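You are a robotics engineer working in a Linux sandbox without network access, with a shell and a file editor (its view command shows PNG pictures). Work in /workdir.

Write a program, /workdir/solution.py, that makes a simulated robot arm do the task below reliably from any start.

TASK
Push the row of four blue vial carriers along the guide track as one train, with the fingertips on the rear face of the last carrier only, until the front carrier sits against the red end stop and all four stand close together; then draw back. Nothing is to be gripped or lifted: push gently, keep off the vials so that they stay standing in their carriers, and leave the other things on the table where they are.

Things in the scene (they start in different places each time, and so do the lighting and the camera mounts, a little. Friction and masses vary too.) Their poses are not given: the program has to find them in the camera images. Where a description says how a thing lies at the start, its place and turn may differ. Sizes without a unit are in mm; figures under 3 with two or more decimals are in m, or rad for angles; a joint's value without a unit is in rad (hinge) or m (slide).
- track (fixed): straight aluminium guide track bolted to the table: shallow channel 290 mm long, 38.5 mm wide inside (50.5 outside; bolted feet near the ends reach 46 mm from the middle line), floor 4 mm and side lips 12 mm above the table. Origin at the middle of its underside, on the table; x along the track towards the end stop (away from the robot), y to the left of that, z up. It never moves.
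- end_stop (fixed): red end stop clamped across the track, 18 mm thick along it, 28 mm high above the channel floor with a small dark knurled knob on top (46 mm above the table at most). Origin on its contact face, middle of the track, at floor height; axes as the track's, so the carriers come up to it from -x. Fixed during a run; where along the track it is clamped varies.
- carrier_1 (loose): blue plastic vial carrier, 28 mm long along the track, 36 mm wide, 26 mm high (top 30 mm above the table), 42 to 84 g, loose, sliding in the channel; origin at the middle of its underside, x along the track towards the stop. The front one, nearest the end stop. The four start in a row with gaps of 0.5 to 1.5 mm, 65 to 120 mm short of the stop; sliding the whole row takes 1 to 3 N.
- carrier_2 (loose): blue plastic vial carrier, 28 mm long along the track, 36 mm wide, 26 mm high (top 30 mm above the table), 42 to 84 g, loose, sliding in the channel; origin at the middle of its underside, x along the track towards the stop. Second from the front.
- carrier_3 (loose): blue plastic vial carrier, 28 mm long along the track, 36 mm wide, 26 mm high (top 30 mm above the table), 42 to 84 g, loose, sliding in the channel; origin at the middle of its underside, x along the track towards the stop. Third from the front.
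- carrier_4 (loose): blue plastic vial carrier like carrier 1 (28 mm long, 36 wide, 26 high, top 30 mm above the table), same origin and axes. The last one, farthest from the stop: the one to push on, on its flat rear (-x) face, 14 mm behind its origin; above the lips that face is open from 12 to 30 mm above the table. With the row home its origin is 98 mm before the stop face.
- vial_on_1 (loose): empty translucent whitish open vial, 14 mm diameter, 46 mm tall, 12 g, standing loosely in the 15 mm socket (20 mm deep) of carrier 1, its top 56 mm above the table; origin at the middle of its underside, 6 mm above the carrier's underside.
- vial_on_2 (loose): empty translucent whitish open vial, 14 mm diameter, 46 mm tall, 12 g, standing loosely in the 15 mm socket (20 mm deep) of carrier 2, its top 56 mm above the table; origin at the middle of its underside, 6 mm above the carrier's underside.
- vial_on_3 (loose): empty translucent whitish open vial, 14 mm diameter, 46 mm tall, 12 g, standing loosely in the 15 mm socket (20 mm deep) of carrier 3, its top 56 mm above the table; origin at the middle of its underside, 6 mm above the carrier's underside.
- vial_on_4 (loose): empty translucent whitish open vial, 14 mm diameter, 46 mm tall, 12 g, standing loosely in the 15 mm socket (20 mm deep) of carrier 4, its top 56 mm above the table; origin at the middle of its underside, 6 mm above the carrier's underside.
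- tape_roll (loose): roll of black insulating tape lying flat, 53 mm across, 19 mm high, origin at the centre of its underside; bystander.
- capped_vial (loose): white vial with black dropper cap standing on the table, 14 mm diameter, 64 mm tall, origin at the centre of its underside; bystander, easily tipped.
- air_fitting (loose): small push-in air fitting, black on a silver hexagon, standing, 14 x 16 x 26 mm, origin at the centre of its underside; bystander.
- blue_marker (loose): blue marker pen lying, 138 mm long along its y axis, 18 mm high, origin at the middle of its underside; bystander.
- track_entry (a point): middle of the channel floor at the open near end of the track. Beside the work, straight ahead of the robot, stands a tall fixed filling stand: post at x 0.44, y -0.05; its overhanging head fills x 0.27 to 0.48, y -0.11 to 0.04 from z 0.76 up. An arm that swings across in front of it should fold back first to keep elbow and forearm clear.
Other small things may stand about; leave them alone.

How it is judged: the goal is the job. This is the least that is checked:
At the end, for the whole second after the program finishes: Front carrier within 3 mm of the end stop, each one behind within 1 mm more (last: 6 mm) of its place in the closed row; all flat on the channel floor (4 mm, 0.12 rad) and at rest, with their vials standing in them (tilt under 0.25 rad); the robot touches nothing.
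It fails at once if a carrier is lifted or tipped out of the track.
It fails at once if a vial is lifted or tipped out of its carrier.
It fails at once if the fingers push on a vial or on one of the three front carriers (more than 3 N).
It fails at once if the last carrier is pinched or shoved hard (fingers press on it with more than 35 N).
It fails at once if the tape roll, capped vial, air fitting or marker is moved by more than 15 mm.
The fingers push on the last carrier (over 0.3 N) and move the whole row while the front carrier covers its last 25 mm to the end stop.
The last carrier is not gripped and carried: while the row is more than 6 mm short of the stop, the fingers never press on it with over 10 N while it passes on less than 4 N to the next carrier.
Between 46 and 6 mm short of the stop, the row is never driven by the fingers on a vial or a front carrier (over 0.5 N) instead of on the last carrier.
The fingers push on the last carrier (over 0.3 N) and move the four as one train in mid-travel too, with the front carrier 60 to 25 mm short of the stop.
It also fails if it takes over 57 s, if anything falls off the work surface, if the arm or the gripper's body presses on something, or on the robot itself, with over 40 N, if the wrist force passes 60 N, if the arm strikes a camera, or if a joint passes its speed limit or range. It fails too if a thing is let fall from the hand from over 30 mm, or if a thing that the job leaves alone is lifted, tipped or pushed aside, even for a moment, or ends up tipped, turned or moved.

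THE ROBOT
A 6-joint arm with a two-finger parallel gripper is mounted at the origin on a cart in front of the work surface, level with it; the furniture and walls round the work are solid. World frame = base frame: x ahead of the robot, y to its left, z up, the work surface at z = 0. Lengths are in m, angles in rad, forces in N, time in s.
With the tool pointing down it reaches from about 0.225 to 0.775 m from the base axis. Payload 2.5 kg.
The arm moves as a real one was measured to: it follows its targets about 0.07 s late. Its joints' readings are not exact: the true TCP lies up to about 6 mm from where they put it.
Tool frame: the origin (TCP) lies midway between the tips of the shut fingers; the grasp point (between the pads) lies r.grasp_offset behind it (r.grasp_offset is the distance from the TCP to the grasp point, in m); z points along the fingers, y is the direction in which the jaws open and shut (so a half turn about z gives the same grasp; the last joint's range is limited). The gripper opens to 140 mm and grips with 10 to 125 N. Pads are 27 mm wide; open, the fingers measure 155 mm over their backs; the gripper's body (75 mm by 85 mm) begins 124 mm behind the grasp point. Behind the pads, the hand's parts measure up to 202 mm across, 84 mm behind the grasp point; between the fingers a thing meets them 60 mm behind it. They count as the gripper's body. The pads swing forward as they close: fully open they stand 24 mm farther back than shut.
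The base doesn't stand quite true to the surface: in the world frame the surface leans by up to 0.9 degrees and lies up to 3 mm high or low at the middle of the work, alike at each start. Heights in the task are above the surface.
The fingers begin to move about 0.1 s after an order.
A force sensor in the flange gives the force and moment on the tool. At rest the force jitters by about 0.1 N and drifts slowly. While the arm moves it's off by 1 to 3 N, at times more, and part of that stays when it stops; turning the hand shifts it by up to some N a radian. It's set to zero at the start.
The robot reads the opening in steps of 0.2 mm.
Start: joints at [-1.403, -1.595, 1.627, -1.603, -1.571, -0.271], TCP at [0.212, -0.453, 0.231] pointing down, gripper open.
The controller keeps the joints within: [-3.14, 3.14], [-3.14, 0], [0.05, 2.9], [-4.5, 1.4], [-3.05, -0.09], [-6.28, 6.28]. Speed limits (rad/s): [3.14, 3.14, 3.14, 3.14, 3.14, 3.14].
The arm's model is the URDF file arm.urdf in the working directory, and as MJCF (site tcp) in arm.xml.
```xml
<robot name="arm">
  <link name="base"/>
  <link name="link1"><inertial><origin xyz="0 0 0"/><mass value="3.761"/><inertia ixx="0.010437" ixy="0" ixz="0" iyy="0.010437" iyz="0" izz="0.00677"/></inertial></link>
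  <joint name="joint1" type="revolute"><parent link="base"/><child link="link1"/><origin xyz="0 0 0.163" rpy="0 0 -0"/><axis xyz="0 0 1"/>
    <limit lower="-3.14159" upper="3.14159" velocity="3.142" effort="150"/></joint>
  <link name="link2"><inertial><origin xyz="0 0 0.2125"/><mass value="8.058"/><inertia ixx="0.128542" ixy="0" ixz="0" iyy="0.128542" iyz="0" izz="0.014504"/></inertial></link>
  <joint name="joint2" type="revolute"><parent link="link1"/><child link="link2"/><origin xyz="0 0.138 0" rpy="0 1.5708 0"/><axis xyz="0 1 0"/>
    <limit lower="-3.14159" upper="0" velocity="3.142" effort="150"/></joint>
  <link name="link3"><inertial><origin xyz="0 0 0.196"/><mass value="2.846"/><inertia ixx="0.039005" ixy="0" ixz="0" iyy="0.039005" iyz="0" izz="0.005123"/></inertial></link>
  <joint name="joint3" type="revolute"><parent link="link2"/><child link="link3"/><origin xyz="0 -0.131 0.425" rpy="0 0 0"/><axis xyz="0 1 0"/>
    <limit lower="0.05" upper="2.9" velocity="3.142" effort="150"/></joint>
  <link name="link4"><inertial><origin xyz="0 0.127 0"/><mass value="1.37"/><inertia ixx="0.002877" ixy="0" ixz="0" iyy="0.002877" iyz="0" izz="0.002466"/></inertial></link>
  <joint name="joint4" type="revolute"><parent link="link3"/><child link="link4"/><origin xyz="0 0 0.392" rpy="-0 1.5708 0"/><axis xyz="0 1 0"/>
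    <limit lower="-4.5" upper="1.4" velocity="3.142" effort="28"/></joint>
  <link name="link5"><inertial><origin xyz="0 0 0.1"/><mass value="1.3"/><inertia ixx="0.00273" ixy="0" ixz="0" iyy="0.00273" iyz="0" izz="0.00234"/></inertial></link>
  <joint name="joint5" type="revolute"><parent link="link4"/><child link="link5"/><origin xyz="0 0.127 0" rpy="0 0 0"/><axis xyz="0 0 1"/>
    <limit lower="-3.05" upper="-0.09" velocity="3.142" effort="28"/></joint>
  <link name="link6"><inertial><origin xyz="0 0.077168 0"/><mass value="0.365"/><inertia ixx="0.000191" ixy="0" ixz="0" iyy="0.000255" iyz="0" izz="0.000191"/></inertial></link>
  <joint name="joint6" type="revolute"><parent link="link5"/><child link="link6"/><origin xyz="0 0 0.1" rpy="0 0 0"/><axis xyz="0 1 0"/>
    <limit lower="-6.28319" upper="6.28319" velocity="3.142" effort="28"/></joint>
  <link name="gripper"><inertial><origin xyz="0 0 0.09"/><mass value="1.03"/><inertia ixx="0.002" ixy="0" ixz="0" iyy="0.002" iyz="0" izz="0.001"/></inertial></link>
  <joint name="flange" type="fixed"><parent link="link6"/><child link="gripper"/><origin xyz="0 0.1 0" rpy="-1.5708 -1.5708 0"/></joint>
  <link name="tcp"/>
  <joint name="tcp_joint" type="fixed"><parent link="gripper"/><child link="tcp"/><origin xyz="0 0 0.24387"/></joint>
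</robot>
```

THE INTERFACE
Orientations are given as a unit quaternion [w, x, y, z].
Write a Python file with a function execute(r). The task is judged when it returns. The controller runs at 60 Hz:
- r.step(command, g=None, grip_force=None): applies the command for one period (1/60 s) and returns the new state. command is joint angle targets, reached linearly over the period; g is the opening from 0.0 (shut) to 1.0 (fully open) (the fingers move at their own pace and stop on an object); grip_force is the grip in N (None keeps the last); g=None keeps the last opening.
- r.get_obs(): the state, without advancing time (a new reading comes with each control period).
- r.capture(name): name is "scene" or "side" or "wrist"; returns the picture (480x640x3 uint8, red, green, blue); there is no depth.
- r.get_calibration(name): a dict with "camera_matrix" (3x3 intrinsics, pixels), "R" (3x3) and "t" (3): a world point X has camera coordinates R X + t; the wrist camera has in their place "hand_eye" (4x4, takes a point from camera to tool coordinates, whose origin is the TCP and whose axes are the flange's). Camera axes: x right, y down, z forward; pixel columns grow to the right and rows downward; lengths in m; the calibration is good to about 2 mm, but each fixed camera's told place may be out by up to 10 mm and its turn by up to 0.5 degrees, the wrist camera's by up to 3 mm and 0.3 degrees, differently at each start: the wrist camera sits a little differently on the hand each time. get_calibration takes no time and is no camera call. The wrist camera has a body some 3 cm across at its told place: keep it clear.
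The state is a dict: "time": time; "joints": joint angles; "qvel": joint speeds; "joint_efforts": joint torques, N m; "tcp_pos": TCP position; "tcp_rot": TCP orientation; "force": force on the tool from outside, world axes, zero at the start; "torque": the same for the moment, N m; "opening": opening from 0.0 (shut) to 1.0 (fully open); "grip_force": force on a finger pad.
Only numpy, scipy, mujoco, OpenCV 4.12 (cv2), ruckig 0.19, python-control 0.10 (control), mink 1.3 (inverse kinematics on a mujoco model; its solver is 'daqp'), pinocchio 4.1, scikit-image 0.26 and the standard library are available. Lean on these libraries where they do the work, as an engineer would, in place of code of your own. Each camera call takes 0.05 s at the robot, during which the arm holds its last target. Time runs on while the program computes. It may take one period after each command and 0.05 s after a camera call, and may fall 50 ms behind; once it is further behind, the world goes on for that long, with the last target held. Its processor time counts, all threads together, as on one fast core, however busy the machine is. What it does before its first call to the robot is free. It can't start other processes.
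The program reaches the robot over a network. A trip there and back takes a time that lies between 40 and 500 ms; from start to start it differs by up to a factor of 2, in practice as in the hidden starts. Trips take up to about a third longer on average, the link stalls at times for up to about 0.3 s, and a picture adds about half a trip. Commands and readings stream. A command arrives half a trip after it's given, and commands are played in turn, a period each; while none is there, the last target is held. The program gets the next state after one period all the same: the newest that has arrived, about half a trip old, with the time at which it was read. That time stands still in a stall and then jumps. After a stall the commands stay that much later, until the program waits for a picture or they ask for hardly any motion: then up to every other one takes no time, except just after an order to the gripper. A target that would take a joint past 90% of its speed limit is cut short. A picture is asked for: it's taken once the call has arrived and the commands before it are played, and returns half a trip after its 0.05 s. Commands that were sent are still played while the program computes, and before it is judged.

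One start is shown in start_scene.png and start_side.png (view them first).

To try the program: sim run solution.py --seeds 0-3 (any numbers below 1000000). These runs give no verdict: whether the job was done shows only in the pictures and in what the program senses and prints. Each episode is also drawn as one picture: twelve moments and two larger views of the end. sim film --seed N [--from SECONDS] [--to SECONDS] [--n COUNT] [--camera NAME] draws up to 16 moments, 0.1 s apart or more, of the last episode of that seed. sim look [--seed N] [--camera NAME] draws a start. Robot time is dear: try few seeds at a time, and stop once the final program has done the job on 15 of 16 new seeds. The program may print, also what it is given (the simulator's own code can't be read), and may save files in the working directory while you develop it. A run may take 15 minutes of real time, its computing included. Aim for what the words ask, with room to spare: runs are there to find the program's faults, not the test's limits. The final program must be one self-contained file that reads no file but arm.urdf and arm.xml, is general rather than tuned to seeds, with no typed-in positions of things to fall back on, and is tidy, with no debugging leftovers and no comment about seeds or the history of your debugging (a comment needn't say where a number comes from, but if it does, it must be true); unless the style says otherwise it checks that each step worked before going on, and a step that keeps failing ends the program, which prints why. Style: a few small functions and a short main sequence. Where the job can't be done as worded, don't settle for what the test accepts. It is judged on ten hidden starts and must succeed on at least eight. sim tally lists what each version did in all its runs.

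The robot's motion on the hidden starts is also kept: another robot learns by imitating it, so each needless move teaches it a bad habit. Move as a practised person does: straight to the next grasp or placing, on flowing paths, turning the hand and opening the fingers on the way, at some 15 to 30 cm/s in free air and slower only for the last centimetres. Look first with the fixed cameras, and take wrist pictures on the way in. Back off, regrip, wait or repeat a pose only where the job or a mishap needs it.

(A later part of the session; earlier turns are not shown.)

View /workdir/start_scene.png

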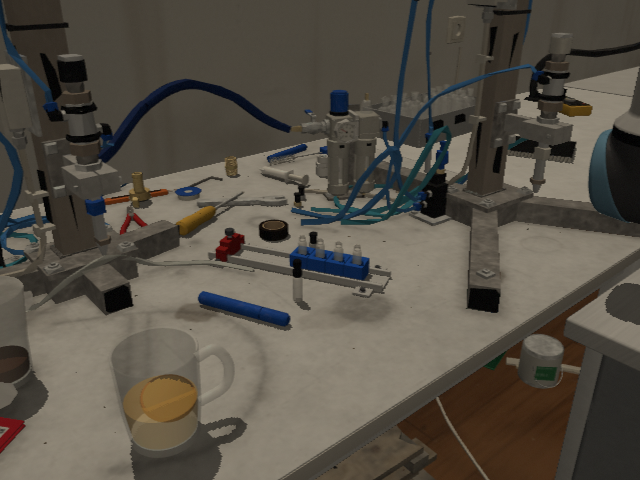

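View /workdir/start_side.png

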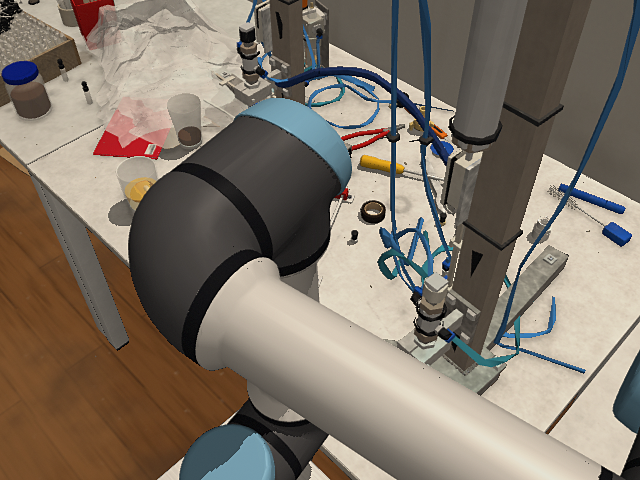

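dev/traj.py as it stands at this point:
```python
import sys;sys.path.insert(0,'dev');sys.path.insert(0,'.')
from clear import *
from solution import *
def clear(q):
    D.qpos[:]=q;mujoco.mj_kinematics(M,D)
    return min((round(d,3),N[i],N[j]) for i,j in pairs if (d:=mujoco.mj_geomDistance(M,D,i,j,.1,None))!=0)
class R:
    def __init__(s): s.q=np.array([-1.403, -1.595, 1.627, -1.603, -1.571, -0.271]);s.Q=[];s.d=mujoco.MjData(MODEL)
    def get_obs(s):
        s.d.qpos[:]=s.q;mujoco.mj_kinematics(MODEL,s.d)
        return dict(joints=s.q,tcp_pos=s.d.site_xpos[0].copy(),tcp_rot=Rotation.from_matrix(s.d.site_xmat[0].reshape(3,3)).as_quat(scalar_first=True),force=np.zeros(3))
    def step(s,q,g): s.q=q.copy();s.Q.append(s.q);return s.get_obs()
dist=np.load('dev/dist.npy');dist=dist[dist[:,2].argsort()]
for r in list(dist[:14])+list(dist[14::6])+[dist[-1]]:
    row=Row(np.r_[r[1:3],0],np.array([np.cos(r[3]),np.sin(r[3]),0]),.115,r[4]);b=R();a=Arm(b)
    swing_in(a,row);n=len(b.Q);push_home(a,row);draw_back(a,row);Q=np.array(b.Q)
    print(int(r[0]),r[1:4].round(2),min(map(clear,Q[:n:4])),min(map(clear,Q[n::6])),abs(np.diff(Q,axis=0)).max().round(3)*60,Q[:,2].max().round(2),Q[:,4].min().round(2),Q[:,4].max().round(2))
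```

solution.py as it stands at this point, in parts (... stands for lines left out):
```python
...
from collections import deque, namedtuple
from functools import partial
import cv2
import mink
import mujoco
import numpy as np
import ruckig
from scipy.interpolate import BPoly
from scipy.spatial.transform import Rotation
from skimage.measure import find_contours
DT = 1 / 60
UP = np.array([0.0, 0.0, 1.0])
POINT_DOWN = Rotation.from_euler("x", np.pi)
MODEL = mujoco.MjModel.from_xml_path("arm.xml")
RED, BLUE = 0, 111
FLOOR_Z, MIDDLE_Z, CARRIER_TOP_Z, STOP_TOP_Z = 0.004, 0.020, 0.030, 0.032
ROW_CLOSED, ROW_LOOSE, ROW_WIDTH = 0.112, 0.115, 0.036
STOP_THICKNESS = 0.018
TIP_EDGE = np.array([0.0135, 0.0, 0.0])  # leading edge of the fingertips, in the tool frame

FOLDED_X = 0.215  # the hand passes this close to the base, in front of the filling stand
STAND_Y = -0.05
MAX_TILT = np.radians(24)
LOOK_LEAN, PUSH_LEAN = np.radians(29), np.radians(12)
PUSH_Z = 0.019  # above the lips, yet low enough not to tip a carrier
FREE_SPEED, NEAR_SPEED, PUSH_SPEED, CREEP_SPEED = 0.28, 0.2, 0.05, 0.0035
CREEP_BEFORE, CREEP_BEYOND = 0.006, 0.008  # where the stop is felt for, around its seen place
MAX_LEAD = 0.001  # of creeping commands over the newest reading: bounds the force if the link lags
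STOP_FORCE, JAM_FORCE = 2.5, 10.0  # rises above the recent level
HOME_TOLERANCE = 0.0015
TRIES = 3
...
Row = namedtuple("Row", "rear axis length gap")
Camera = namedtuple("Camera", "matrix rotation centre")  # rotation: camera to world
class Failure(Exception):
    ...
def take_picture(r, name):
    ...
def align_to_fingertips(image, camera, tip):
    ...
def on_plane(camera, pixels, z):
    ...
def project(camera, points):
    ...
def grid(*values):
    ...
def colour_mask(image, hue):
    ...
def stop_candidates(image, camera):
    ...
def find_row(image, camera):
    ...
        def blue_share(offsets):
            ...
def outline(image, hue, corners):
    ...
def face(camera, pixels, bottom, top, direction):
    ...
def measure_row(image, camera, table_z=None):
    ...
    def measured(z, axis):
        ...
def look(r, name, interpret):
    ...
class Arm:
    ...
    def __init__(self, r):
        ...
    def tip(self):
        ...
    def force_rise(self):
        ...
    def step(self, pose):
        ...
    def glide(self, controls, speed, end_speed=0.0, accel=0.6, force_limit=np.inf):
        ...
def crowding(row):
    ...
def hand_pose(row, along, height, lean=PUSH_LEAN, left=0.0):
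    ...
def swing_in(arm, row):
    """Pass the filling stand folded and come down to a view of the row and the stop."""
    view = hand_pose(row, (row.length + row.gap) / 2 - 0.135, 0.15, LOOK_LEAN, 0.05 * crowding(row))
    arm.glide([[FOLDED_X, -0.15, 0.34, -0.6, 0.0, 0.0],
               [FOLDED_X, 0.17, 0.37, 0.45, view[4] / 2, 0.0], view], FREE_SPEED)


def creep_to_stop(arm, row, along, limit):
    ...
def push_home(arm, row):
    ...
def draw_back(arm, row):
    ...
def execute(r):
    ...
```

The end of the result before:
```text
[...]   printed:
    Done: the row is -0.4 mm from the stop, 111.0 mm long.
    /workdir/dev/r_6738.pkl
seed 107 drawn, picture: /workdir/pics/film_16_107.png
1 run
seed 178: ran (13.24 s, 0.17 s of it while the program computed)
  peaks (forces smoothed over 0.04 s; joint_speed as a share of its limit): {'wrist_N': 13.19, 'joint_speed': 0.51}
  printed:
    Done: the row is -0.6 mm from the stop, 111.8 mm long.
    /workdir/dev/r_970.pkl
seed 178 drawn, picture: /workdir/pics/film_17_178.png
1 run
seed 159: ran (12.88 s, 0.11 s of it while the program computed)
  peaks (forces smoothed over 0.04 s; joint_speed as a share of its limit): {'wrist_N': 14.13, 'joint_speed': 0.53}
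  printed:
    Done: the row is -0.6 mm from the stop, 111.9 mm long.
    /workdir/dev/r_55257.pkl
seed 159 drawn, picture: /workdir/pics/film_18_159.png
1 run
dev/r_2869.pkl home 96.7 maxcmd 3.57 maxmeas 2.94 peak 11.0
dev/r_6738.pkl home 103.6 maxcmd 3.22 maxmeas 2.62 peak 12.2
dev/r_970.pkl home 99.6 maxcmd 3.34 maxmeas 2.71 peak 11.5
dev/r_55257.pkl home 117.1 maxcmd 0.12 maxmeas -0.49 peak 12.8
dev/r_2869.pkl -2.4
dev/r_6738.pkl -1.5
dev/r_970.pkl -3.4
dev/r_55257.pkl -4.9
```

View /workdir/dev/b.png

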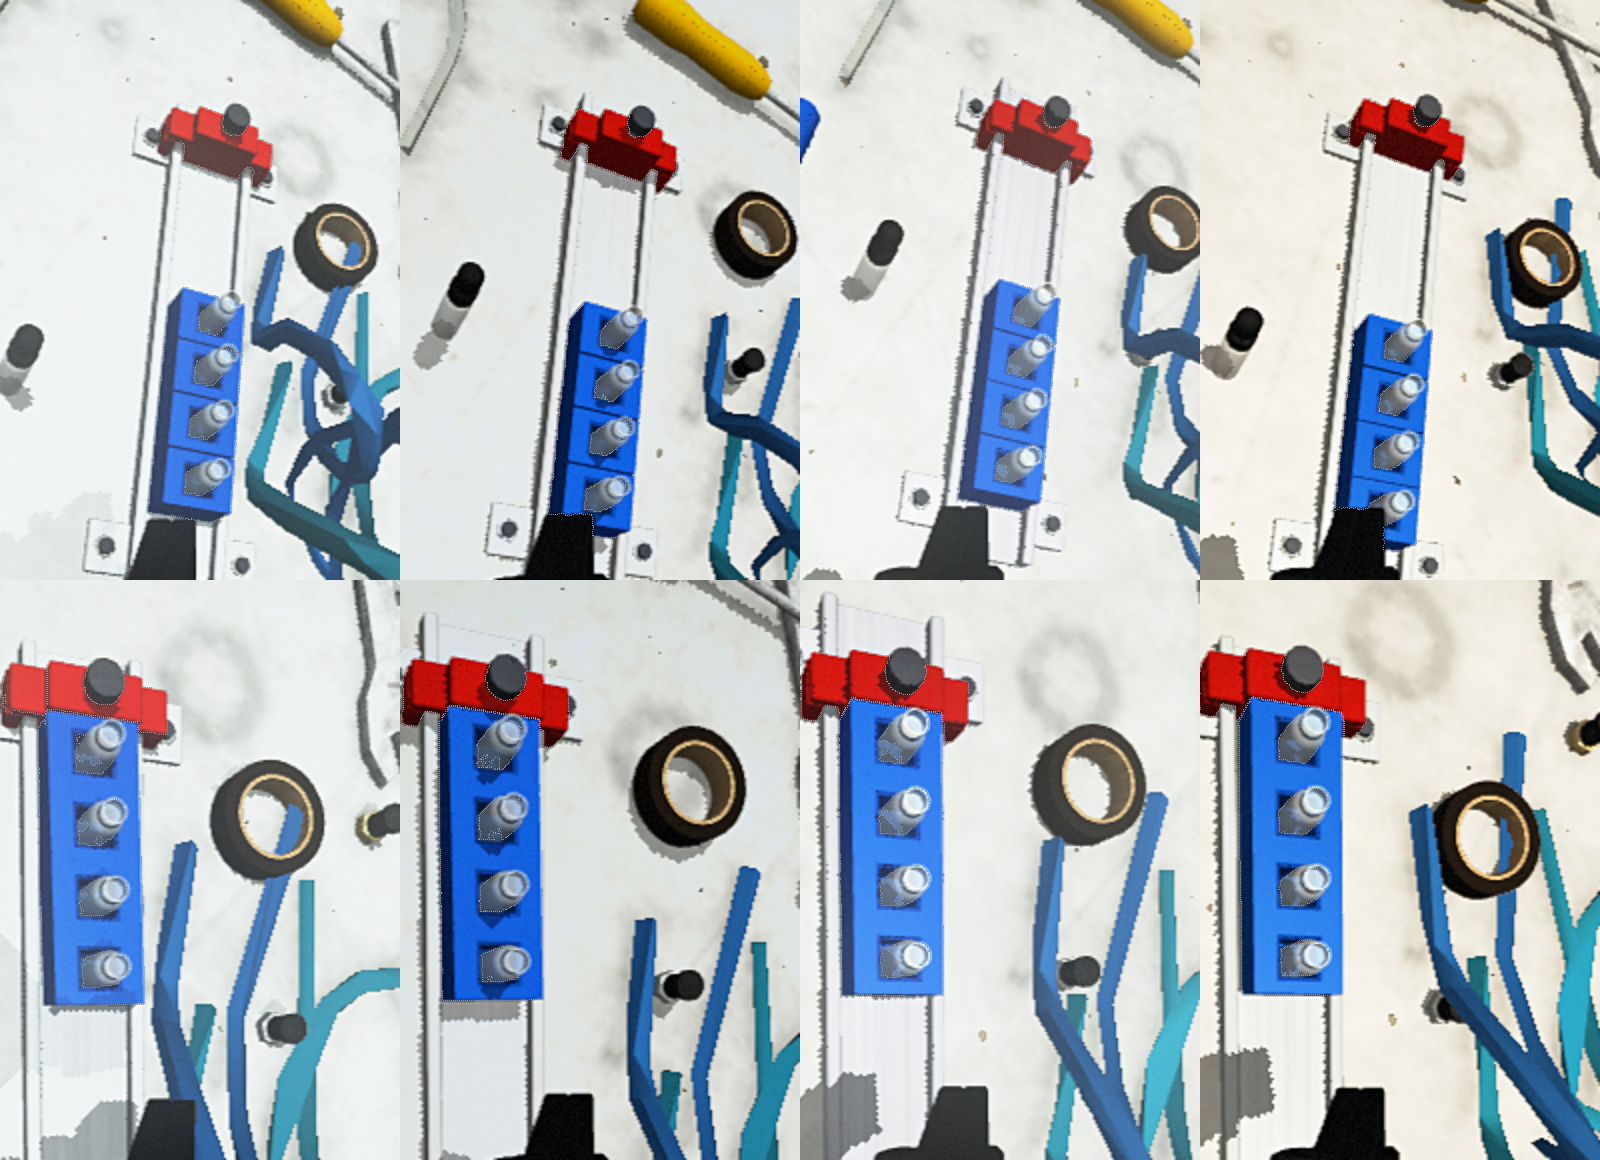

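```bash
cd /workdir; python3 - <<'E'
s=open('solution.py').read()
def rep(a,b):
    global s
    assert a in s,a
    s=s.replace(a,b)
rep('''    view = hand_pose(row, (row.length + row.gap) / 2 - 0.135, 0.15, LOOK_LEAN, 0.05 * crowding(row))
''','''    along = (row.length + row.gap) / 2 - 0.143 - 0.02 * crowding(row)
    view = hand_pose(row, along, 0.16, LOOK_LEAN, left=0.06 * crowding(row))
''')
rep("np.radians(29)","np.radians(30)")
open('solution.py','w').write(s)
E
python3 dev/traj.py | head -8; sim film --seed 159 --from 4.5 --to 12 --n 6 --camera scene
(cat solution.py; cat <<'E'
_creep=creep_to_stop; _n=[0]
def creep_to_stop(arm,row,along,limit):
    _n[0]+=1; print('push',_n,row.gap,row.length)
    _creep(arm,row,along,limit if _n[0]>1 else along+.001)
TOUCH=False
E
cat dev/wrap.txt) > dev/run.py; sim run dev/run.py --seeds 196
```

```text
103 [0.46 0.16 0.82] (0.05, 'a_w2', 'o_head') (0.014, 'a_foreend', 'o_noz') 1.5599999999999998 2.62 -1.82 -1.31
178 [0.44 0.18 0.81] (0.05, 'a_w2', 'o_head') (0.034, 'a_foreend', 'o_noz') 1.6199999999999999 2.63 -1.85 -1.43
196 [0.43 0.19 0.91] (0.051, 'a_w2', 'o_head') (0.03, 'a_kn', 'o_foot') 1.6199999999999999 2.63 -1.82 -1.27
115 [0.43 0.19 0.84] (0.051, 'a_w2', 'o_head') (0.037, 'a_kn', 'o_foot') 1.6199999999999999 2.63 -1.85 -1.42
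107 [0.46 0.2  0.79] (0.05, 'a_w2', 'o_head') (0.035, 'a_foreend', 'o_noz') 1.6199999999999999 2.59 -1.87 -1.54
159 [0.41 0.2  0.54] (0.051, 'a_w2', 'o_head') (0.045, 'a_kn', 'o_foot') 1.74 2.52 -1.96 -1.57
179 [0.42 0.2  0.48] (0.05, 'a_w2', 'o_head') (0.058, 'a_fi', 'o_foot') 1.74 2.49 -1.99 -1.57
145 [0.43 0.2  0.51] (0.05, 'a_w2', 'o_head') (0.063, 'a_fore', 'a_body') 1.68 2.49 -1.96 -1.57
picture: /workdir/pics/part_2_159.png
seed 196: ran (16.01 s, 0.11 s of it while the program computed)
  peaks (forces smoothed over 0.04 s; joint_speed as a share of its limit): {'wrist_N': 11.21, 'joint_speed': 0.51}
  printed:
    push [1] 0.09384794949188746 0.11459209044083085
    push [2] 0.006976163399335711 0.11165476313018441
    Done: the row is -0.2 mm from the stop, 111.5 mm long.
    /workdir/dev/r_68784.pkl
seed 196 drawn, picture: /workdir/pics/film_19_196.png
1 run
```

View /workdir/pics/film_19_196.png

```bash
cd /workdir; cat solution.py; awk 'length>100' solution.py
```

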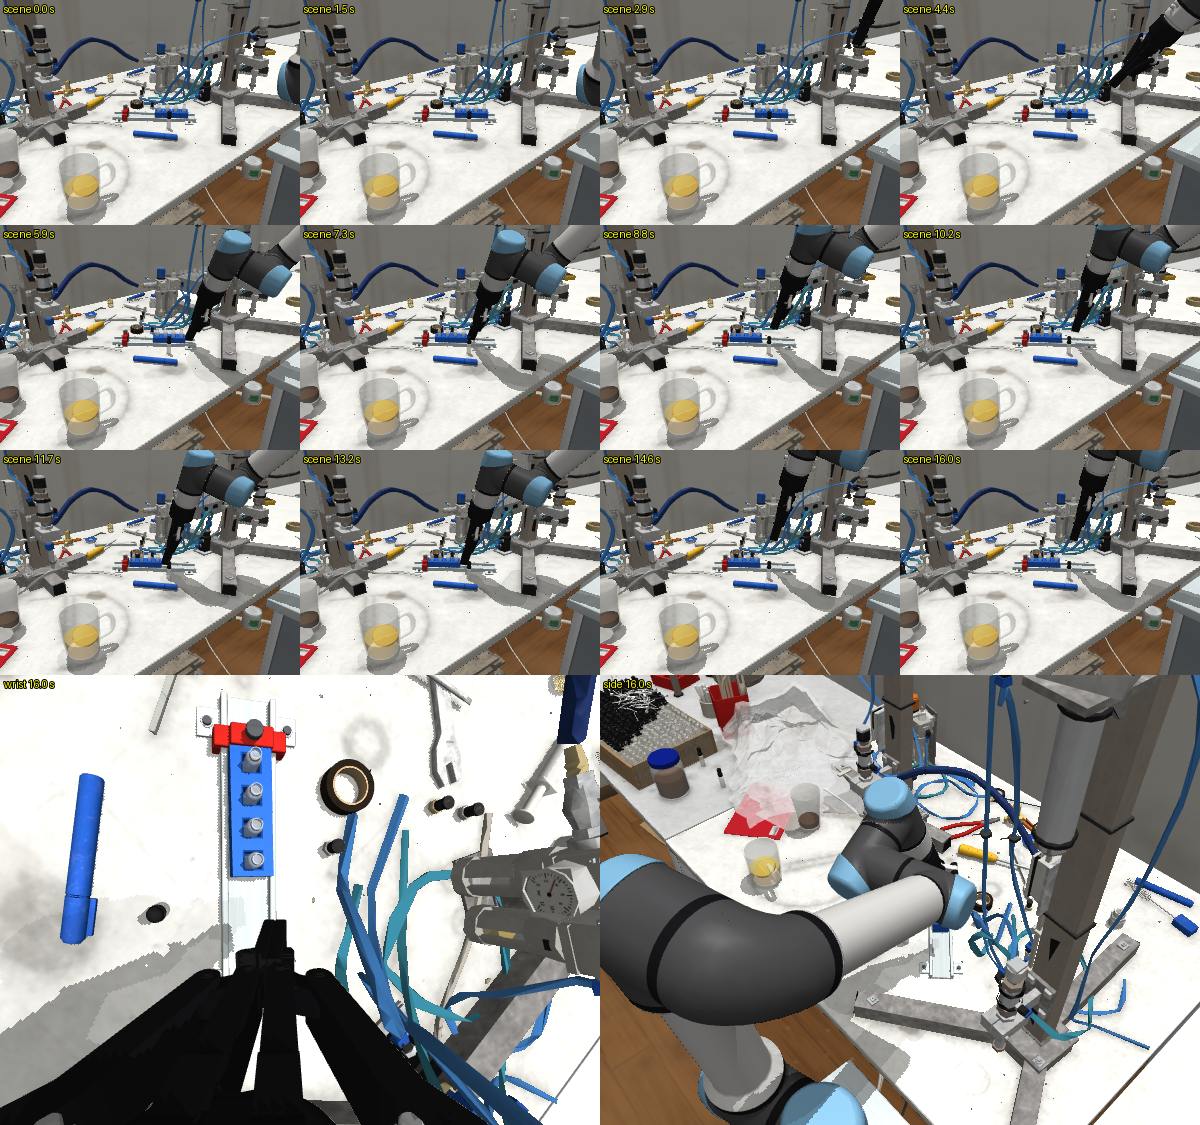

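```text
"""Push a row of four vial carriers along its track against the end stop.

The scene camera finds the row, a wrist picture on the way in measures it, the shut
fingertips push it until they feel the stop, and a last wrist picture checks the result.
A hand pose is [x, y, z, yaw, tilt, lean]: the place of the fingertips' leading edge, the
direction in which it pushes, and how far the hand tilts to the left and leans back.
"""
from collections import deque, namedtuple
from functools import partial

import cv2
import mink
import mujoco
import numpy as np
import ruckig
from scipy.interpolate import BPoly
from scipy.spatial.transform import Rotation
from skimage.measure import find_contours

DT = 1 / 60
UP = np.array([0.0, 0.0, 1.0])
POINT_DOWN = Rotation.from_euler("x", np.pi)
MODEL = mujoco.MjModel.from_xml_path("arm.xml")

RED, BLUE = 0, 111
FLOOR_Z, MIDDLE_Z, CARRIER_TOP_Z, STOP_TOP_Z = 0.004, 0.020, 0.030, 0.032
ROW_CLOSED, ROW_LOOSE, ROW_WIDTH = 0.112, 0.115, 0.036
STOP_THICKNESS = 0.018
TIP_EDGE = np.array([0.0135, 0.0, 0.0])  # leading edge of the fingertips, in the tool frame

FOLDED_X = 0.215  # the hand passes this close to the base, in front of the filling stand
STAND_Y = -0.05
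MAX_TILT = np.radians(24)
LOOK_LEAN, PUSH_LEAN = np.radians(30), np.radians(12)
PUSH_Z = 0.019  # above the lips, yet low enough not to tip a carrier
FREE_SPEED, NEAR_SPEED, PUSH_SPEED, CREEP_SPEED = 0.28, 0.2, 0.05, 0.0035
CREEP_BEFORE, CREEP_BEYOND = 0.006, 0.008  # where the stop is felt for, around its seen place
MAX_LEAD = 0.001  # of creeping commands over the newest reading: bounds the force if the link lags
STOP_FORCE, JAM_FORCE = 2.5, 10.0  # rises above the recent level
HOME_TOLERANCE = 0.0015
TRIES = 3

# rear: on the table under the middle of the row's rear face; axis: unit vector towards
# the stop; length: of the row; gap: from the front carrier to the stop.
Row = namedtuple("Row", "rear axis length gap")
Camera = namedtuple("Camera", "matrix rotation centre")  # rotation: camera to world


class Failure(Exception):
    """A step did not work."""


# ---------------------------------------------------------------- seeing

def take_picture(r, name):
    """Return a picture and the camera's pose in the world."""
    image, told = r.capture(name), r.get_calibration(name)
    if name != "wrist":
        return image, Camera(told["camera_matrix"], told["R"].T, -told["R"].T @ told["t"])
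    state, mount = r.get_obs(), told["hand_eye"]
    tool = Rotation.from_quat(state["tcp_rot"], scalar_first=True).as_matrix()
    camera = Camera(told["camera_matrix"], tool @ mount[:3, :3],
                    state["tcp_pos"] + tool @ mount[:3, 3])
    return image, align_to_fingertips(image, camera, state["tcp_pos"] + tool @ TIP_EDGE)


def align_to_fingertips(image, camera, tip):
    """Shift the wrist camera so that the tip lies where the black fingers end in its picture."""
    reach = 12
    expected = project(camera, tip)
    u, v = np.rint(expected).astype(int)
    upwards = image[v + reach:v - reach:-1, u - 5:u + 6].max(axis=2)
    dark_run = np.median(np.cumprod(upwards < np.median(upwards[:3]) + 25, axis=0).sum(axis=0))
    if not 3 < dark_run < 2 * reach - 3:  # hidden, or against something black
        return camera
    error = (v + reach + 0.5 - dark_run - expected[1]) / camera.matrix[1, 1]
    shift = error * np.linalg.norm(tip - camera.centre) * camera.rotation[:, 1]
    return camera._replace(centre=camera.centre - shift)


def on_plane(camera, pixels, z):
    """World points at height z seen at the given pixels."""
    rays = np.insert(pixels, 2, 1.0, axis=-1) @ (camera.rotation @ np.linalg.inv(camera.matrix)).T
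    return camera.centre + rays * (z - camera.centre[2]) / rays[..., 2:]


def project(camera, points):
    """Pixels at which the given world points are seen."""
    seen = (points - camera.centre) @ (camera.rotation @ camera.matrix.T)
    return seen[..., :2] / seen[..., 2:]


def grid(*values):
    """All combinations of the values, one to a line."""
    return np.stack(np.meshgrid(*values), axis=-1).reshape(-1, len(values))


def colour_mask(image, hue):
    """1 where the picture has the given OpenCV hue, else 0."""
    h, s, v = cv2.split(cv2.cvtColor(image, cv2.COLOR_RGB2HSV).astype(np.int32))
    return np.uint8((abs((h - hue + 90) % 180 - 90) < 9) & (s > 65) & (s * v > 14 * 255))


def stop_candidates(image, camera):
    """Yield the convex hull and the rough middle of each red patch about as large as the stop."""
    red = cv2.morphologyEx(colour_mask(image, RED), cv2.MORPH_CLOSE, np.ones((5, 5)))
    for contour in cv2.findContours(red, cv2.RETR_EXTERNAL, cv2.CHAIN_APPROX_SIMPLE)[0]:
        hull = cv2.convexHull(contour)
        m = cv2.moments(hull)
        if m["m00"] > 100:
            middle = on_plane(camera, np.array([m["m10"], m["m01"]]) / m["m00"], MIDDLE_Z)
            area = m["m00"] * np.sum((middle - camera.centre) ** 2) / camera.matrix[0, 0] ** 2
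            if 0.0005 < area < 0.004:
                yield hull, middle


def find_row(image, camera):
    """Search before each red patch for a row-sized blue box; return a rough Row and the stop's hull."""
    blue = colour_mask(image, BLUE)
    body = grid(np.linspace(-0.055, 0.055, 12), [-0.015, 0.015], [-0.006, 0.008])
    around = np.vstack([grid([-0.066, 0.066], [-0.008, 0.008], [0.0]),
                        grid([-0.03, 0.03], [-0.045, 0.045], [0.0])])
    best_score, best = 0.6, None
    for hull, stop in stop_candidates(image, camera):
        outwards = np.arctan2(stop[1], stop[0])
        yaw, distance = grid(outwards + np.radians(np.arange(-50, 51, 1.5)),
                             np.arange(0.057, 0.21, 0.003)).T
        turns = Rotation.from_euler("z", yaw[:, None]).as_matrix()
        middles = stop - distance[:, None] * turns[..., 0]

        def blue_share(offsets):
            pixels = project(camera, middles[:, None] + offsets @ turns.transpose(0, 2, 1))
            return cv2.remap(blue, np.float32(pixels), None, cv2.INTER_NEAREST).mean(axis=1)

        scores = blue_share(body) - 0.3 * blue_share(around)
        i = scores.argmax()
        if scores[i] > best_score:
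            axis, gap = turns[i, :, 0], distance[i] - (ROW_LOOSE + STOP_THICKNESS) / 2
            rear = middles[i] - axis * ROW_LOOSE / 2 - MIDDLE_Z * UP
            best_score, best = scores[i], (Row(rear, axis, ROW_LOOSE, gap), hull)
    if best is None:
        raise Failure("no row of blue carriers with a red stop in the picture")
    return best


def outline(image, hue, corners):
    """Sub-pixel edge points of the RED or BLUE patch that lies about the corners' hull."""
    region = np.zeros(image.shape[:2], np.uint8)
    cv2.fillConvexPoly(region, cv2.convexHull(np.int32(corners)), 1)
    patch = colour_mask(image, hue) & cv2.dilate(region, np.ones((15, 15)))
    patch = cv2.morphologyEx(patch, cv2.MORPH_OPEN, np.ones((3, 3)))
    red, _, blue = cv2.split(np.float32(image))
    tint = (blue - red if hue == BLUE else red - blue) / np.maximum(blue, red).clip(40)
    level = 0.4 * np.median(tint[patch > 0])
    contours = find_contours(tint, level, mask=cv2.dilate(patch, np.ones((5, 5))) > 0)
    return np.vstack([contour for contour in contours if len(contour) > 15])[:, ::-1]


def face(camera, pixels, bottom, top, direction):
    """Coordinate, along its normal, of an upright face of the block with the given outline.

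    The outline follows either the face's bottom or its top edge; taken at the wrong height,
    it lands too far out.
    """
    edges = [on_plane(camera, pixels, z) @ direction for z in (bottom, top)]
    return min(np.median(edge[edge > np.percentile(edge, 99) - 0.001]) for edge in edges)


def measure_row(image, camera, table_z=None):
    """Measure the row in a wrist picture; an unknown table height follows from its length."""
    rough, stop_hull = find_row(image, camera)
    box = grid([0.0, ROW_LOOSE], [-ROW_WIDTH / 2, ROW_WIDTH / 2], [FLOOR_Z, CARRIER_TOP_Z])
    row_corners = project(camera, rough.rear + box @ [rough.axis, np.cross(UP, rough.axis), UP])
    blue, red = outline(image, BLUE, row_corners), outline(image, RED, stop_hull)

    def measured(z, axis):
        left = np.cross(UP, axis)
        row_face = partial(face, camera, blue, z + FLOOR_Z, z + CARRIER_TOP_Z)
        clamp_face = partial(face, camera, red, z + FLOOR_Z, z + MIDDLE_Z)
        rear, front = -row_face(-axis), row_face(axis)
        stop = face(camera, red, z + FLOOR_Z, z + STOP_TOP_Z, axis) - STOP_THICKNESS
        row_side, stop_side = ((f(left) - f(-left)) / 2 for f in (row_face, clamp_face))
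        span = (stop + STOP_THICKNESS / 2 - (rear + front) / 2) * axis + (stop_side - row_side) * left
        return Row(rear * axis + row_side * left + z * UP, span / np.linalg.norm(span),
                   front - rear, stop - front)

    axis = measured(0.0, rough.axis).axis
    if table_z is None:
        low, high = (measured(z, axis).length for z in (-0.01, 0.01))
        by_length = np.interp(ROW_LOOSE, [high, low], [0.01, -0.01])
        table_z = 0.7 * by_length  # the gaps vary, so some weight stays on the nominal z = 0
    return measured(table_z, axis)


def look(r, name, interpret):
    """Interpret a picture from the named camera, taking another if it makes no sense."""
    for _ in range(TRIES):
        try:
            return interpret(*take_picture(r, name))
        except Failure as failure:
            reason = failure
    raise Failure(f"{name} camera: {reason}")


# ---------------------------------------------------------------- moving

class Arm:
    """Streams hand poses to the robot, with the fingers shut."""

    def __init__(self, r):
        self.r, self.state, self.speed = r, r.get_obs(), 0.0
        self.forces = deque([self.state["force"]], maxlen=60)
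        self.configuration = mink.Configuration(MODEL, self.state["joints"])
        self.task = mink.FrameTask("tcp", "site", position_cost=1.0, orientation_cost=1.0)
        tool = Rotation.from_quat(self.state["tcp_rot"], scalar_first=True)
        self.pose = np.r_[self.tip(), (tool * POINT_DOWN).as_euler("ZXY") * [1, -1, -1]]

    def tip(self):
        """Where the newest reading puts the fingertips' leading edge."""
        tool = Rotation.from_quat(self.state["tcp_rot"], scalar_first=True)
        return self.state["tcp_pos"] + tool.apply(TIP_EDGE)

    def force_rise(self):
        """The force less its level over the last second, which removes the sensor's offset."""
        return self.forces[-1] - np.median(self.forces, axis=0)

    def step(self, pose):
        """Command the pose for one control period."""
        attitude = Rotation.from_euler("ZXY", pose[3:] * [1, -1, -1]) * POINT_DOWN
        tool = mink.SO3.from_matrix(attitude.as_matrix())
        self.task.set_target(
            mink.SE3.from_rotation_and_translation(tool, pose[:3] - tool.apply(TIP_EDGE)))
        for _ in range(2):
            change = mink.solve_ik(self.configuration, [self.task], 1.0, "daqp", 1e-9, limits=[])
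            self.configuration.integrate_inplace(change, 1.0)
        self.pose, self.state = pose, self.r.step(self.configuration.q, g=0.0)
        self.forces.append(self.state["force"])

    def glide(self, controls, speed, end_speed=0.0, accel=0.6, force_limit=np.inf):
        """Follow the Bezier curve from the present pose; return False if a force cuts it short."""
        curve = BPoly(np.array([self.pose, *controls])[:, None], [0, 1])(np.linspace(0, 1, 400))
        arc = np.r_[0, np.cumsum(np.linalg.norm(np.diff(curve[:, :3], axis=0), axis=1))]
        goal, timing = ruckig.InputParameter(1), ruckig.Trajectory(1)
        goal.current_velocity, goal.target_velocity = [self.speed], [end_speed]
        goal.target_position, goal.max_velocity = [arc[-1]], [speed]
        goal.max_acceleration, goal.max_jerk = [accel], [6 * accel]
        ruckig.Ruckig(1).calculate(goal, timing)
        self.speed = 0.0
        for t in np.linspace(0, timing.duration, int(np.ceil(timing.duration / DT)) + 1)[1:]:
            travelled = timing.at_time(t)[0][0]
            self.step(np.array([np.interp(travelled, arc, column) for column in curve.T]))
            if np.linalg.norm(self.force_rise()) > force_limit:
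                return False
        self.speed = end_speed
        return True


def crowding(row):
    """From 0 for a row well clear of the filling stand to 1 for a row right beside it."""
    return np.interp(row.rear[1] - STAND_Y, [0.26, 0.39], [1.0, 0.0])


def hand_pose(row, along, height, lean=PUSH_LEAN, left=0.0):
    """Hand pose relative to the row's rear face, tilted to keep wrist and forearm off the stand."""
    place = row.rear + along * row.axis + left * np.cross(UP, row.axis) + height * UP
    return np.r_[place, np.arctan2(row.axis[1], row.axis[0]), MAX_TILT * crowding(row), lean]


def swing_in(arm, row):
    """Pass the filling stand folded and come down to a view of the row and the stop."""
    along = (row.length + row.gap) / 2 - 0.143 - 0.02 * crowding(row)
    view = hand_pose(row, along, 0.16, LOOK_LEAN, left=0.06 * crowding(row))
    arm.glide([[FOLDED_X, -0.15, 0.34, -0.6, 0.0, 0.0],
               [FOLDED_X, 0.17, 0.37, 0.45, view[4] / 2, 0.0], view], FREE_SPEED)


def creep_to_stop(arm, row, along, limit):
    """Push on slowly until the row resists, or the limit is reached."""
    for _ in range(int(3 * (limit - along) / (CREEP_SPEED * DT))):
        reached = (arm.tip() - row.rear) @ row.axis
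        along = max(along, min(along + CREEP_SPEED * DT, reached + MAX_LEAD))
        arm.step(hand_pose(row, along, PUSH_Z))
        if -arm.force_rise() @ row.axis > STOP_FORCE or along > limit:
            break
    arm.speed = 0.0


def push_home(arm, row):
    """Curve down behind the row and push it to the stop; break off at an unexpected force."""
    home = row.length + row.gap - ROW_CLOSED
    entry = min(-0.010, home - 0.022)  # leaves room to slow down from pushing speed
    descent = [hand_pose(row, entry - 0.015, 0.05), hand_pose(row, entry - 0.022, PUSH_Z),
               hand_pose(row, entry, PUSH_Z)]
    push = [hand_pose(row, home - CREEP_BEFORE, PUSH_Z)]
    if (arm.glide(descent, NEAR_SPEED, PUSH_SPEED, accel=0.4, force_limit=JAM_FORCE)
            and arm.glide(push, PUSH_SPEED, CREEP_SPEED, accel=0.15, force_limit=JAM_FORCE)):
        creep_to_stop(arm, row, home - CREEP_BEFORE, home + CREEP_BEYOND)
    else:
        print("Met an unexpected force; drawing back to look again.")


def draw_back(arm, row):
    """Leave the rear face straight back, then rise to a view of the row and the stop."""
    along = (arm.pose[:3] - row.rear) @ row.axis
    to_go = np.clip((row.length + row.gap - ROW_CLOSED - along) / 0.1, 0.0, 1.0)
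    view = hand_pose(row, along - 0.032, 0.11 + 0.05 * to_go,
                     PUSH_LEAN + (LOOK_LEAN - PUSH_LEAN) * to_go)
    arm.glide([arm.pose - np.r_[0.03 * row.axis, 0.0, 0.0, 0.0], view], NEAR_SPEED)


def execute(r):
    arm = Arm(r)
    try:
        rough, _ = look(r, "scene", find_row)
        swing_in(arm, rough)
        row = look(r, "wrist", measure_row)
        measure_again = partial(measure_row, table_z=row.rear[2])
        for _ in range(TRIES):
            push_home(arm, row)
            draw_back(arm, row)
            row = look(r, "wrist", measure_again)
            result = f"{row.gap * 1000:.1f} mm from the stop, {row.length * 1000:.1f} mm long"
            if row.gap < HOME_TOLERANCE and row.length < ROW_CLOSED + HOME_TOLERANCE:
                print(f"Done: the row is {result}.")
                return
        raise Failure(f"after {TRIES} pushes the row is {result}")
    except Failure as failure:
        print(f"Stopped: {failure}.")
    """Search before each red patch for a row-sized blue box; return a rough Row and the stop's hull."""
        span = (stop + STOP_THICKNESS / 2 - (rear + front) / 2) * axis + (stop_side - row_side) * left
```

```bash
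cd /workdir; python3 - <<'E'
s=open('solution.py').read()
def rep(a,b):
    global s
    assert a in s,a
    s=s.replace(a,b)
rep('"""Search before each red patch for a row-sized blue box; return a rough Row and the stop\'s hull."""','"""Seek a row-sized blue box before each red patch; return a rough Row and the stop\'s hull."""')
rep('''        span = (stop + STOP_THICKNESS / 2 - (rear + front) / 2) * axis + (stop_side - row_side) * left
''','''        span = (stop + (STOP_THICKNESS - rear - front) / 2) * axis + (stop_side - row_side) * left
''')
rep("HOME_TOLERANCE = 0.0015","GAP_TOLERANCE, LENGTH_TOLERANCE = 0.0015, 0.0025")
rep("row.gap < HOME_TOLERANCE and row.length < ROW_CLOSED + HOME_TOLERANCE","row.gap < GAP_TOLERANCE and row.length < ROW_CLOSED + LENGTH_TOLERANCE")
rep("RED, BLUE = 0, 111","RED, BLUE = 0, 111  # OpenCV hues")
rep("STAND_Y = -0.05\n","STAND_Y = -0.05  # of the fixed filling stand's post\n")
rep("def execute(r):\n","def execute(r):\n    \"\"\"Find the row, push it home, draw back and check it.\"\"\"\n")
open('solution.py','w').write(s)
E
sim run solution.py --seeds 5000-5003; sim run solution.py --seeds 5004-5007
cat > dev/mont.py <<'E'
import sys,glob,cv2,numpy as np
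o=[]
for s in range(int(sys.argv[1]),int(sys.argv[2])+1):
    im=cv2.imread(glob.glob('pics/film_*_%d.png'%s)[-1])
    z=lambda a:cv2.resize(a[70:170,60:210],(225,150),interpolation=cv2.INTER_CUBIC)
    t=np.vstack([np.hstack([z(im[:225,:300]),z(im[450:675,900:])]),im[675:975,50:500]]);cv2.putText(t,str(s),(5,20),0,.7,(0,255,255),2);o.append(t)
cv2.imwrite('dev/a.png',np.vstack([np.hstack(o[:4]),np.hstack(o[4:])]))
E
python3 dev/mont.py 5000 5007
```

View /workdir/dev/a.png

```text
seed 5000: ran (12.06 s, 0.07 s of it while the program computed)
  peaks (forces smoothed over 0.04 s; joint_speed as a share of its limit): {'wrist_N': 14.51, 'joint_speed': 0.49}
  printed:
    Done: the row is -0.7 mm from the stop, 111.8 mm long.
seed 5001: ran (12.78 s, 0.05 s of it while the program computed)
  peaks (forces smoothed over 0.04 s; joint_speed as a share of its limit): {'wrist_N': 13.17, 'joint_speed': 0.52}
  printed:
    Done: the row is 0.0 mm from the stop, 112.1 mm long.
seed 5002: ran (12.42 s, 0.06 s of it while the program computed)
  peaks (forces smoothed over 0.04 s; joint_speed as a share of its limit): {'wrist_N': 13.99, 'joint_speed': 0.51}
  printed:
    Done: the row is -0.5 mm from the stop, 111.0 mm long.
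seed 5003: ran (12.27 s, 0.07 s of it while the program computed)
  peaks (forces smoothed over 0.04 s; joint_speed as a share of its limit): {'wrist_N': 13.78, 'joint_speed': 0.45}
  printed:
    Done: the row is -0.5 mm from the stop, 111.7 mm long.
seed 5000 drawn, picture: /workdir/pics/film_23_5000.png
seed 5001 drawn, picture: /workdir/pics/film_23_5001.png
seed 5002 drawn, picture: /workdir/pics/film_23_5002.png
seed 5003 drawn, picture: /workdir/pics/film_23_5003.png
4 run
seed 5004: ran (12.7 s, 0.06 s of it while the program computed)
  peaks (forces smoothed over 0.04 s; joint_speed as a share of its limit): {'wrist_N': 10.84, 'joint_speed': 0.53}
  printed:
    Done: the row is -0.2 mm from the stop, 111.9 mm long.
seed 5005: ran (12.22 s, 0.05 s of it while the program computed)
  peaks (forces smoothed over 0.04 s; joint_speed as a share of its limit): {'wrist_N': 13.7, 'joint_speed': 0.52}
  printed:
    Done: the row is 0.2 mm from the stop, 112.6 mm long.
seed 5006: ran (12.6 s, 0.07 s of it while the program computed)
  peaks (forces smoothed over 0.04 s; joint_speed as a share of its limit): {'wrist_N': 10.21, 'joint_speed': 0.46}
  printed:
    Done: the row is -0.7 mm from the stop, 112.4 mm long.
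seed 5007: ran (12.44 s, 0.05 s of it while the program computed)
  peaks (forces smoothed over 0.04 s; joint_speed as a share of its limit): {'wrist_N': 14.54, 'joint_speed': 0.47}
  printed:
    Done: the row is -0.5 mm from the stop, 112.4 mm long.
seed 5004 drawn, picture: /workdir/pics/film_27_5004.png
seed 5005 drawn, picture: /workdir/pics/film_27_5005.png
seed 5006 drawn, picture: /workdir/pics/film_27_5006.png
seed 5007 drawn, picture: /workdir/pics/film_27_5007.png
4 run
```

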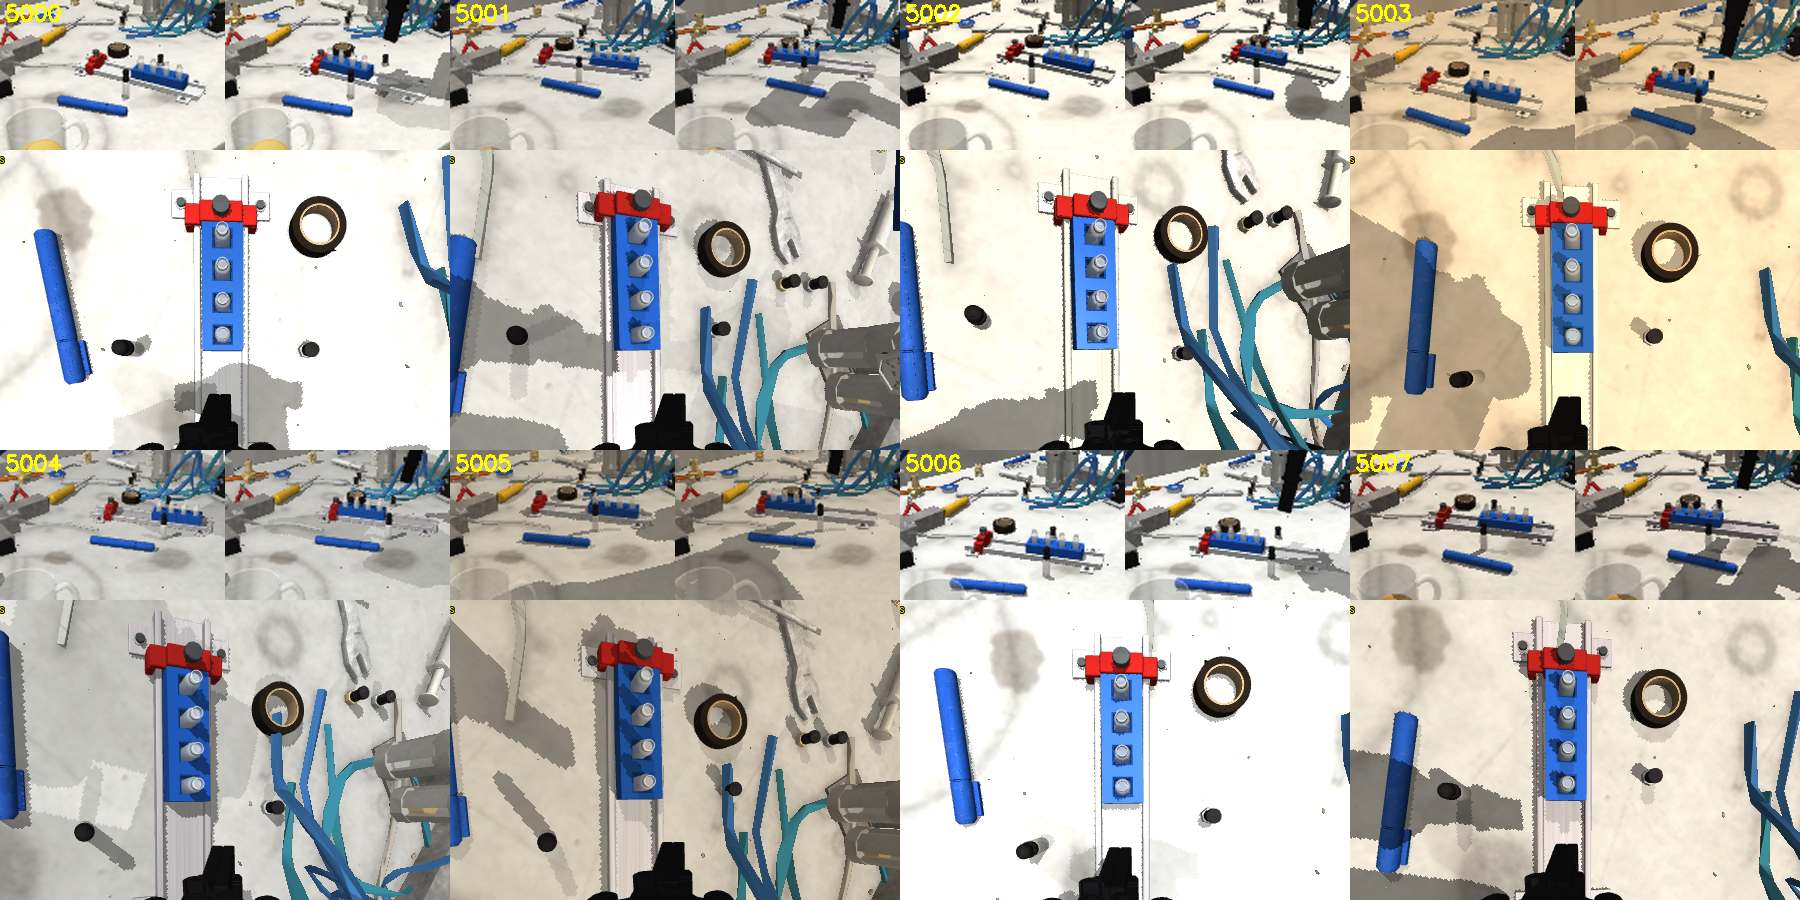

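```bash
cd /workdir; sim run solution.py --seeds 5008-5011 | grep -v drawn; sim run solution.py --seeds 5012-5015 | grep -v drawn; python3 dev/mont.py 5008 5015; sim tally | tail -30
```

View /workdir/dev/a.png

```text
seed 5008: ran (13.43 s, 0.07 s of it while the program computed)
  peaks (forces smoothed over 0.04 s; joint_speed as a share of its limit): {'wrist_N': 14.12, 'joint_speed': 0.52}
  printed:
    Done: the row is -0.3 mm from the stop, 111.1 mm long.
seed 5009: ran (11.92 s)
  peaks (forces smoothed over 0.04 s; joint_speed as a share of its limit): {'wrist_N': 10.35, 'joint_speed': 0.46}
  printed:
    Done: the row is -0.2 mm from the stop, 112.2 mm long.
seed 5010: ran (12.25 s, 0.07 s of it while the program computed)
  peaks (forces smoothed over 0.04 s; joint_speed as a share of its limit): {'wrist_N': 14.46, 'joint_speed': 0.53}
  printed:
    Done: the row is -0.2 mm from the stop, 112.7 mm long.
seed 5011: ran (12.67 s, 0.07 s of it while the program computed)
  peaks (forces smoothed over 0.04 s; joint_speed as a share of its limit): {'wrist_N': 12.23, 'joint_speed': 0.49}
  printed:
    Done: the row is 0.0 mm from the stop, 111.8 mm long.
4 run
seed 5012: ran (13.06 s, 0.06 s of it while the program computed)
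  peaks (forces smoothed over 0.04 s; joint_speed as a share of its limit): {'wrist_N': 15.29, 'joint_speed': 0.45}
  printed:
    Done: the row is -0.7 mm from the stop, 111.7 mm long.
seed 5013: ran (12.42 s, 0.06 s of it while the program computed)
  peaks (forces smoothed over 0.04 s; joint_speed as a share of its limit): {'wrist_N': 12.94, 'joint_speed': 0.53}
  printed:
    Done: the row is -0.2 mm from the stop, 112.0 mm long.
seed 5014: ran (12.34 s, 0.07 s of it while the program computed)
  peaks (forces smoothed over 0.04 s; joint_speed as a share of its limit): {'wrist_N': 14.14, 'joint_speed': 0.46}
  printed:
    Done: the row is -0.1 mm from the stop, 112.2 mm long.
seed 5015: ran (11.86 s, 0.07 s of it while the program computed)
  peaks (forces smoothed over 0.04 s; joint_speed as a share of its limit): {'wrist_N': 12.41, 'joint_speed': 0.46}
  printed:
    Done: the row is -0.0 mm from the stop, 112.5 mm long.
4 run
version 1, dev/probe.py: 4 runs, on seeds 0-3; peak wrist force 0 N, highest fall 0 mm, largest shift of a thing to be left alone 0 mm
version 2, dev/base.py: 3 runs, on seeds 0-2; peak wrist force 3 N, highest fall 0 mm, largest shift of a thing to be left alone 0 mm
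version 3, dev/run.py: 3 runs, on seeds 0-2; peak wrist force 22 N, highest fall 0 mm, largest shift of a thing to be left alone 0 mm
version 4, dev/run.py: 4 runs, on seeds 103,107,109,117; peak wrist force 57 N, highest fall 0 mm, largest shift of a thing to be left alone 0 mm
version 5, dev/run.py: 4 runs, on seeds 103,107,159,178; peak wrist force 14 N, highest fall 0 mm, largest shift of a thing to be left alone 0 mm
version 6, dev/run.py: 1 runs, on seeds 196; peak wrist force 11 N, highest fall 0 mm, largest shift of a thing to be left alone 0 mm
version 7, solution.py as it stands: 16 runs, on seeds 5000-5015; peak wrist force 15 N, highest fall 0 mm, largest shift of a thing to be left alone 0 mm
```

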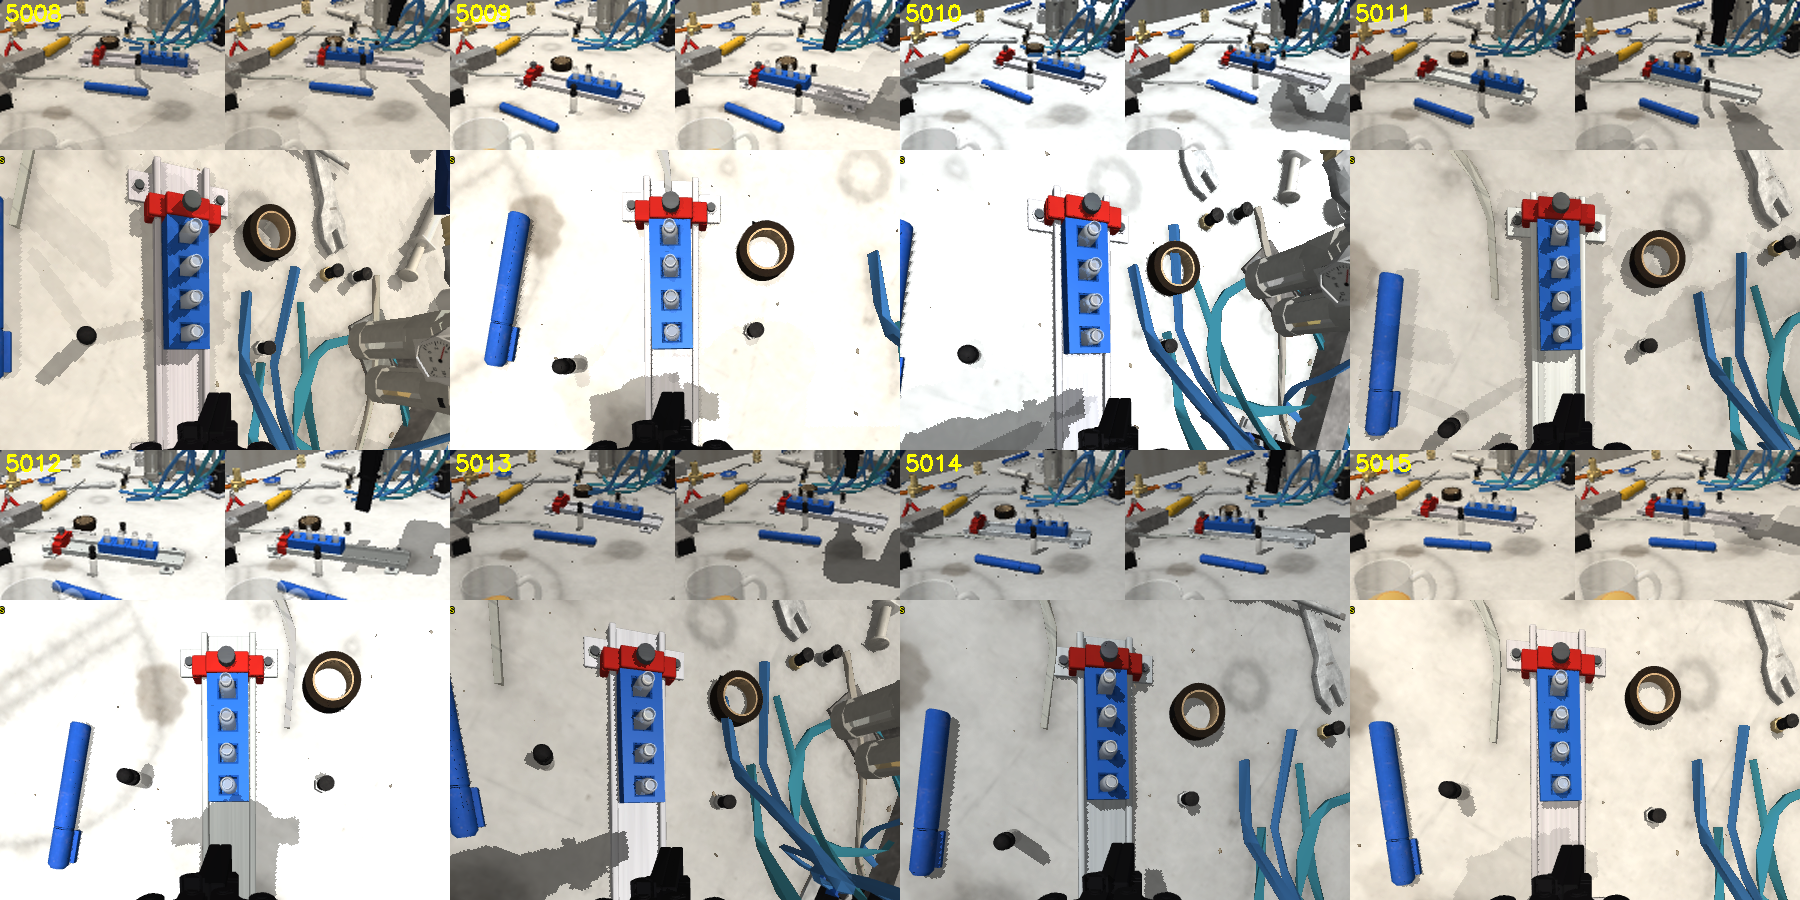

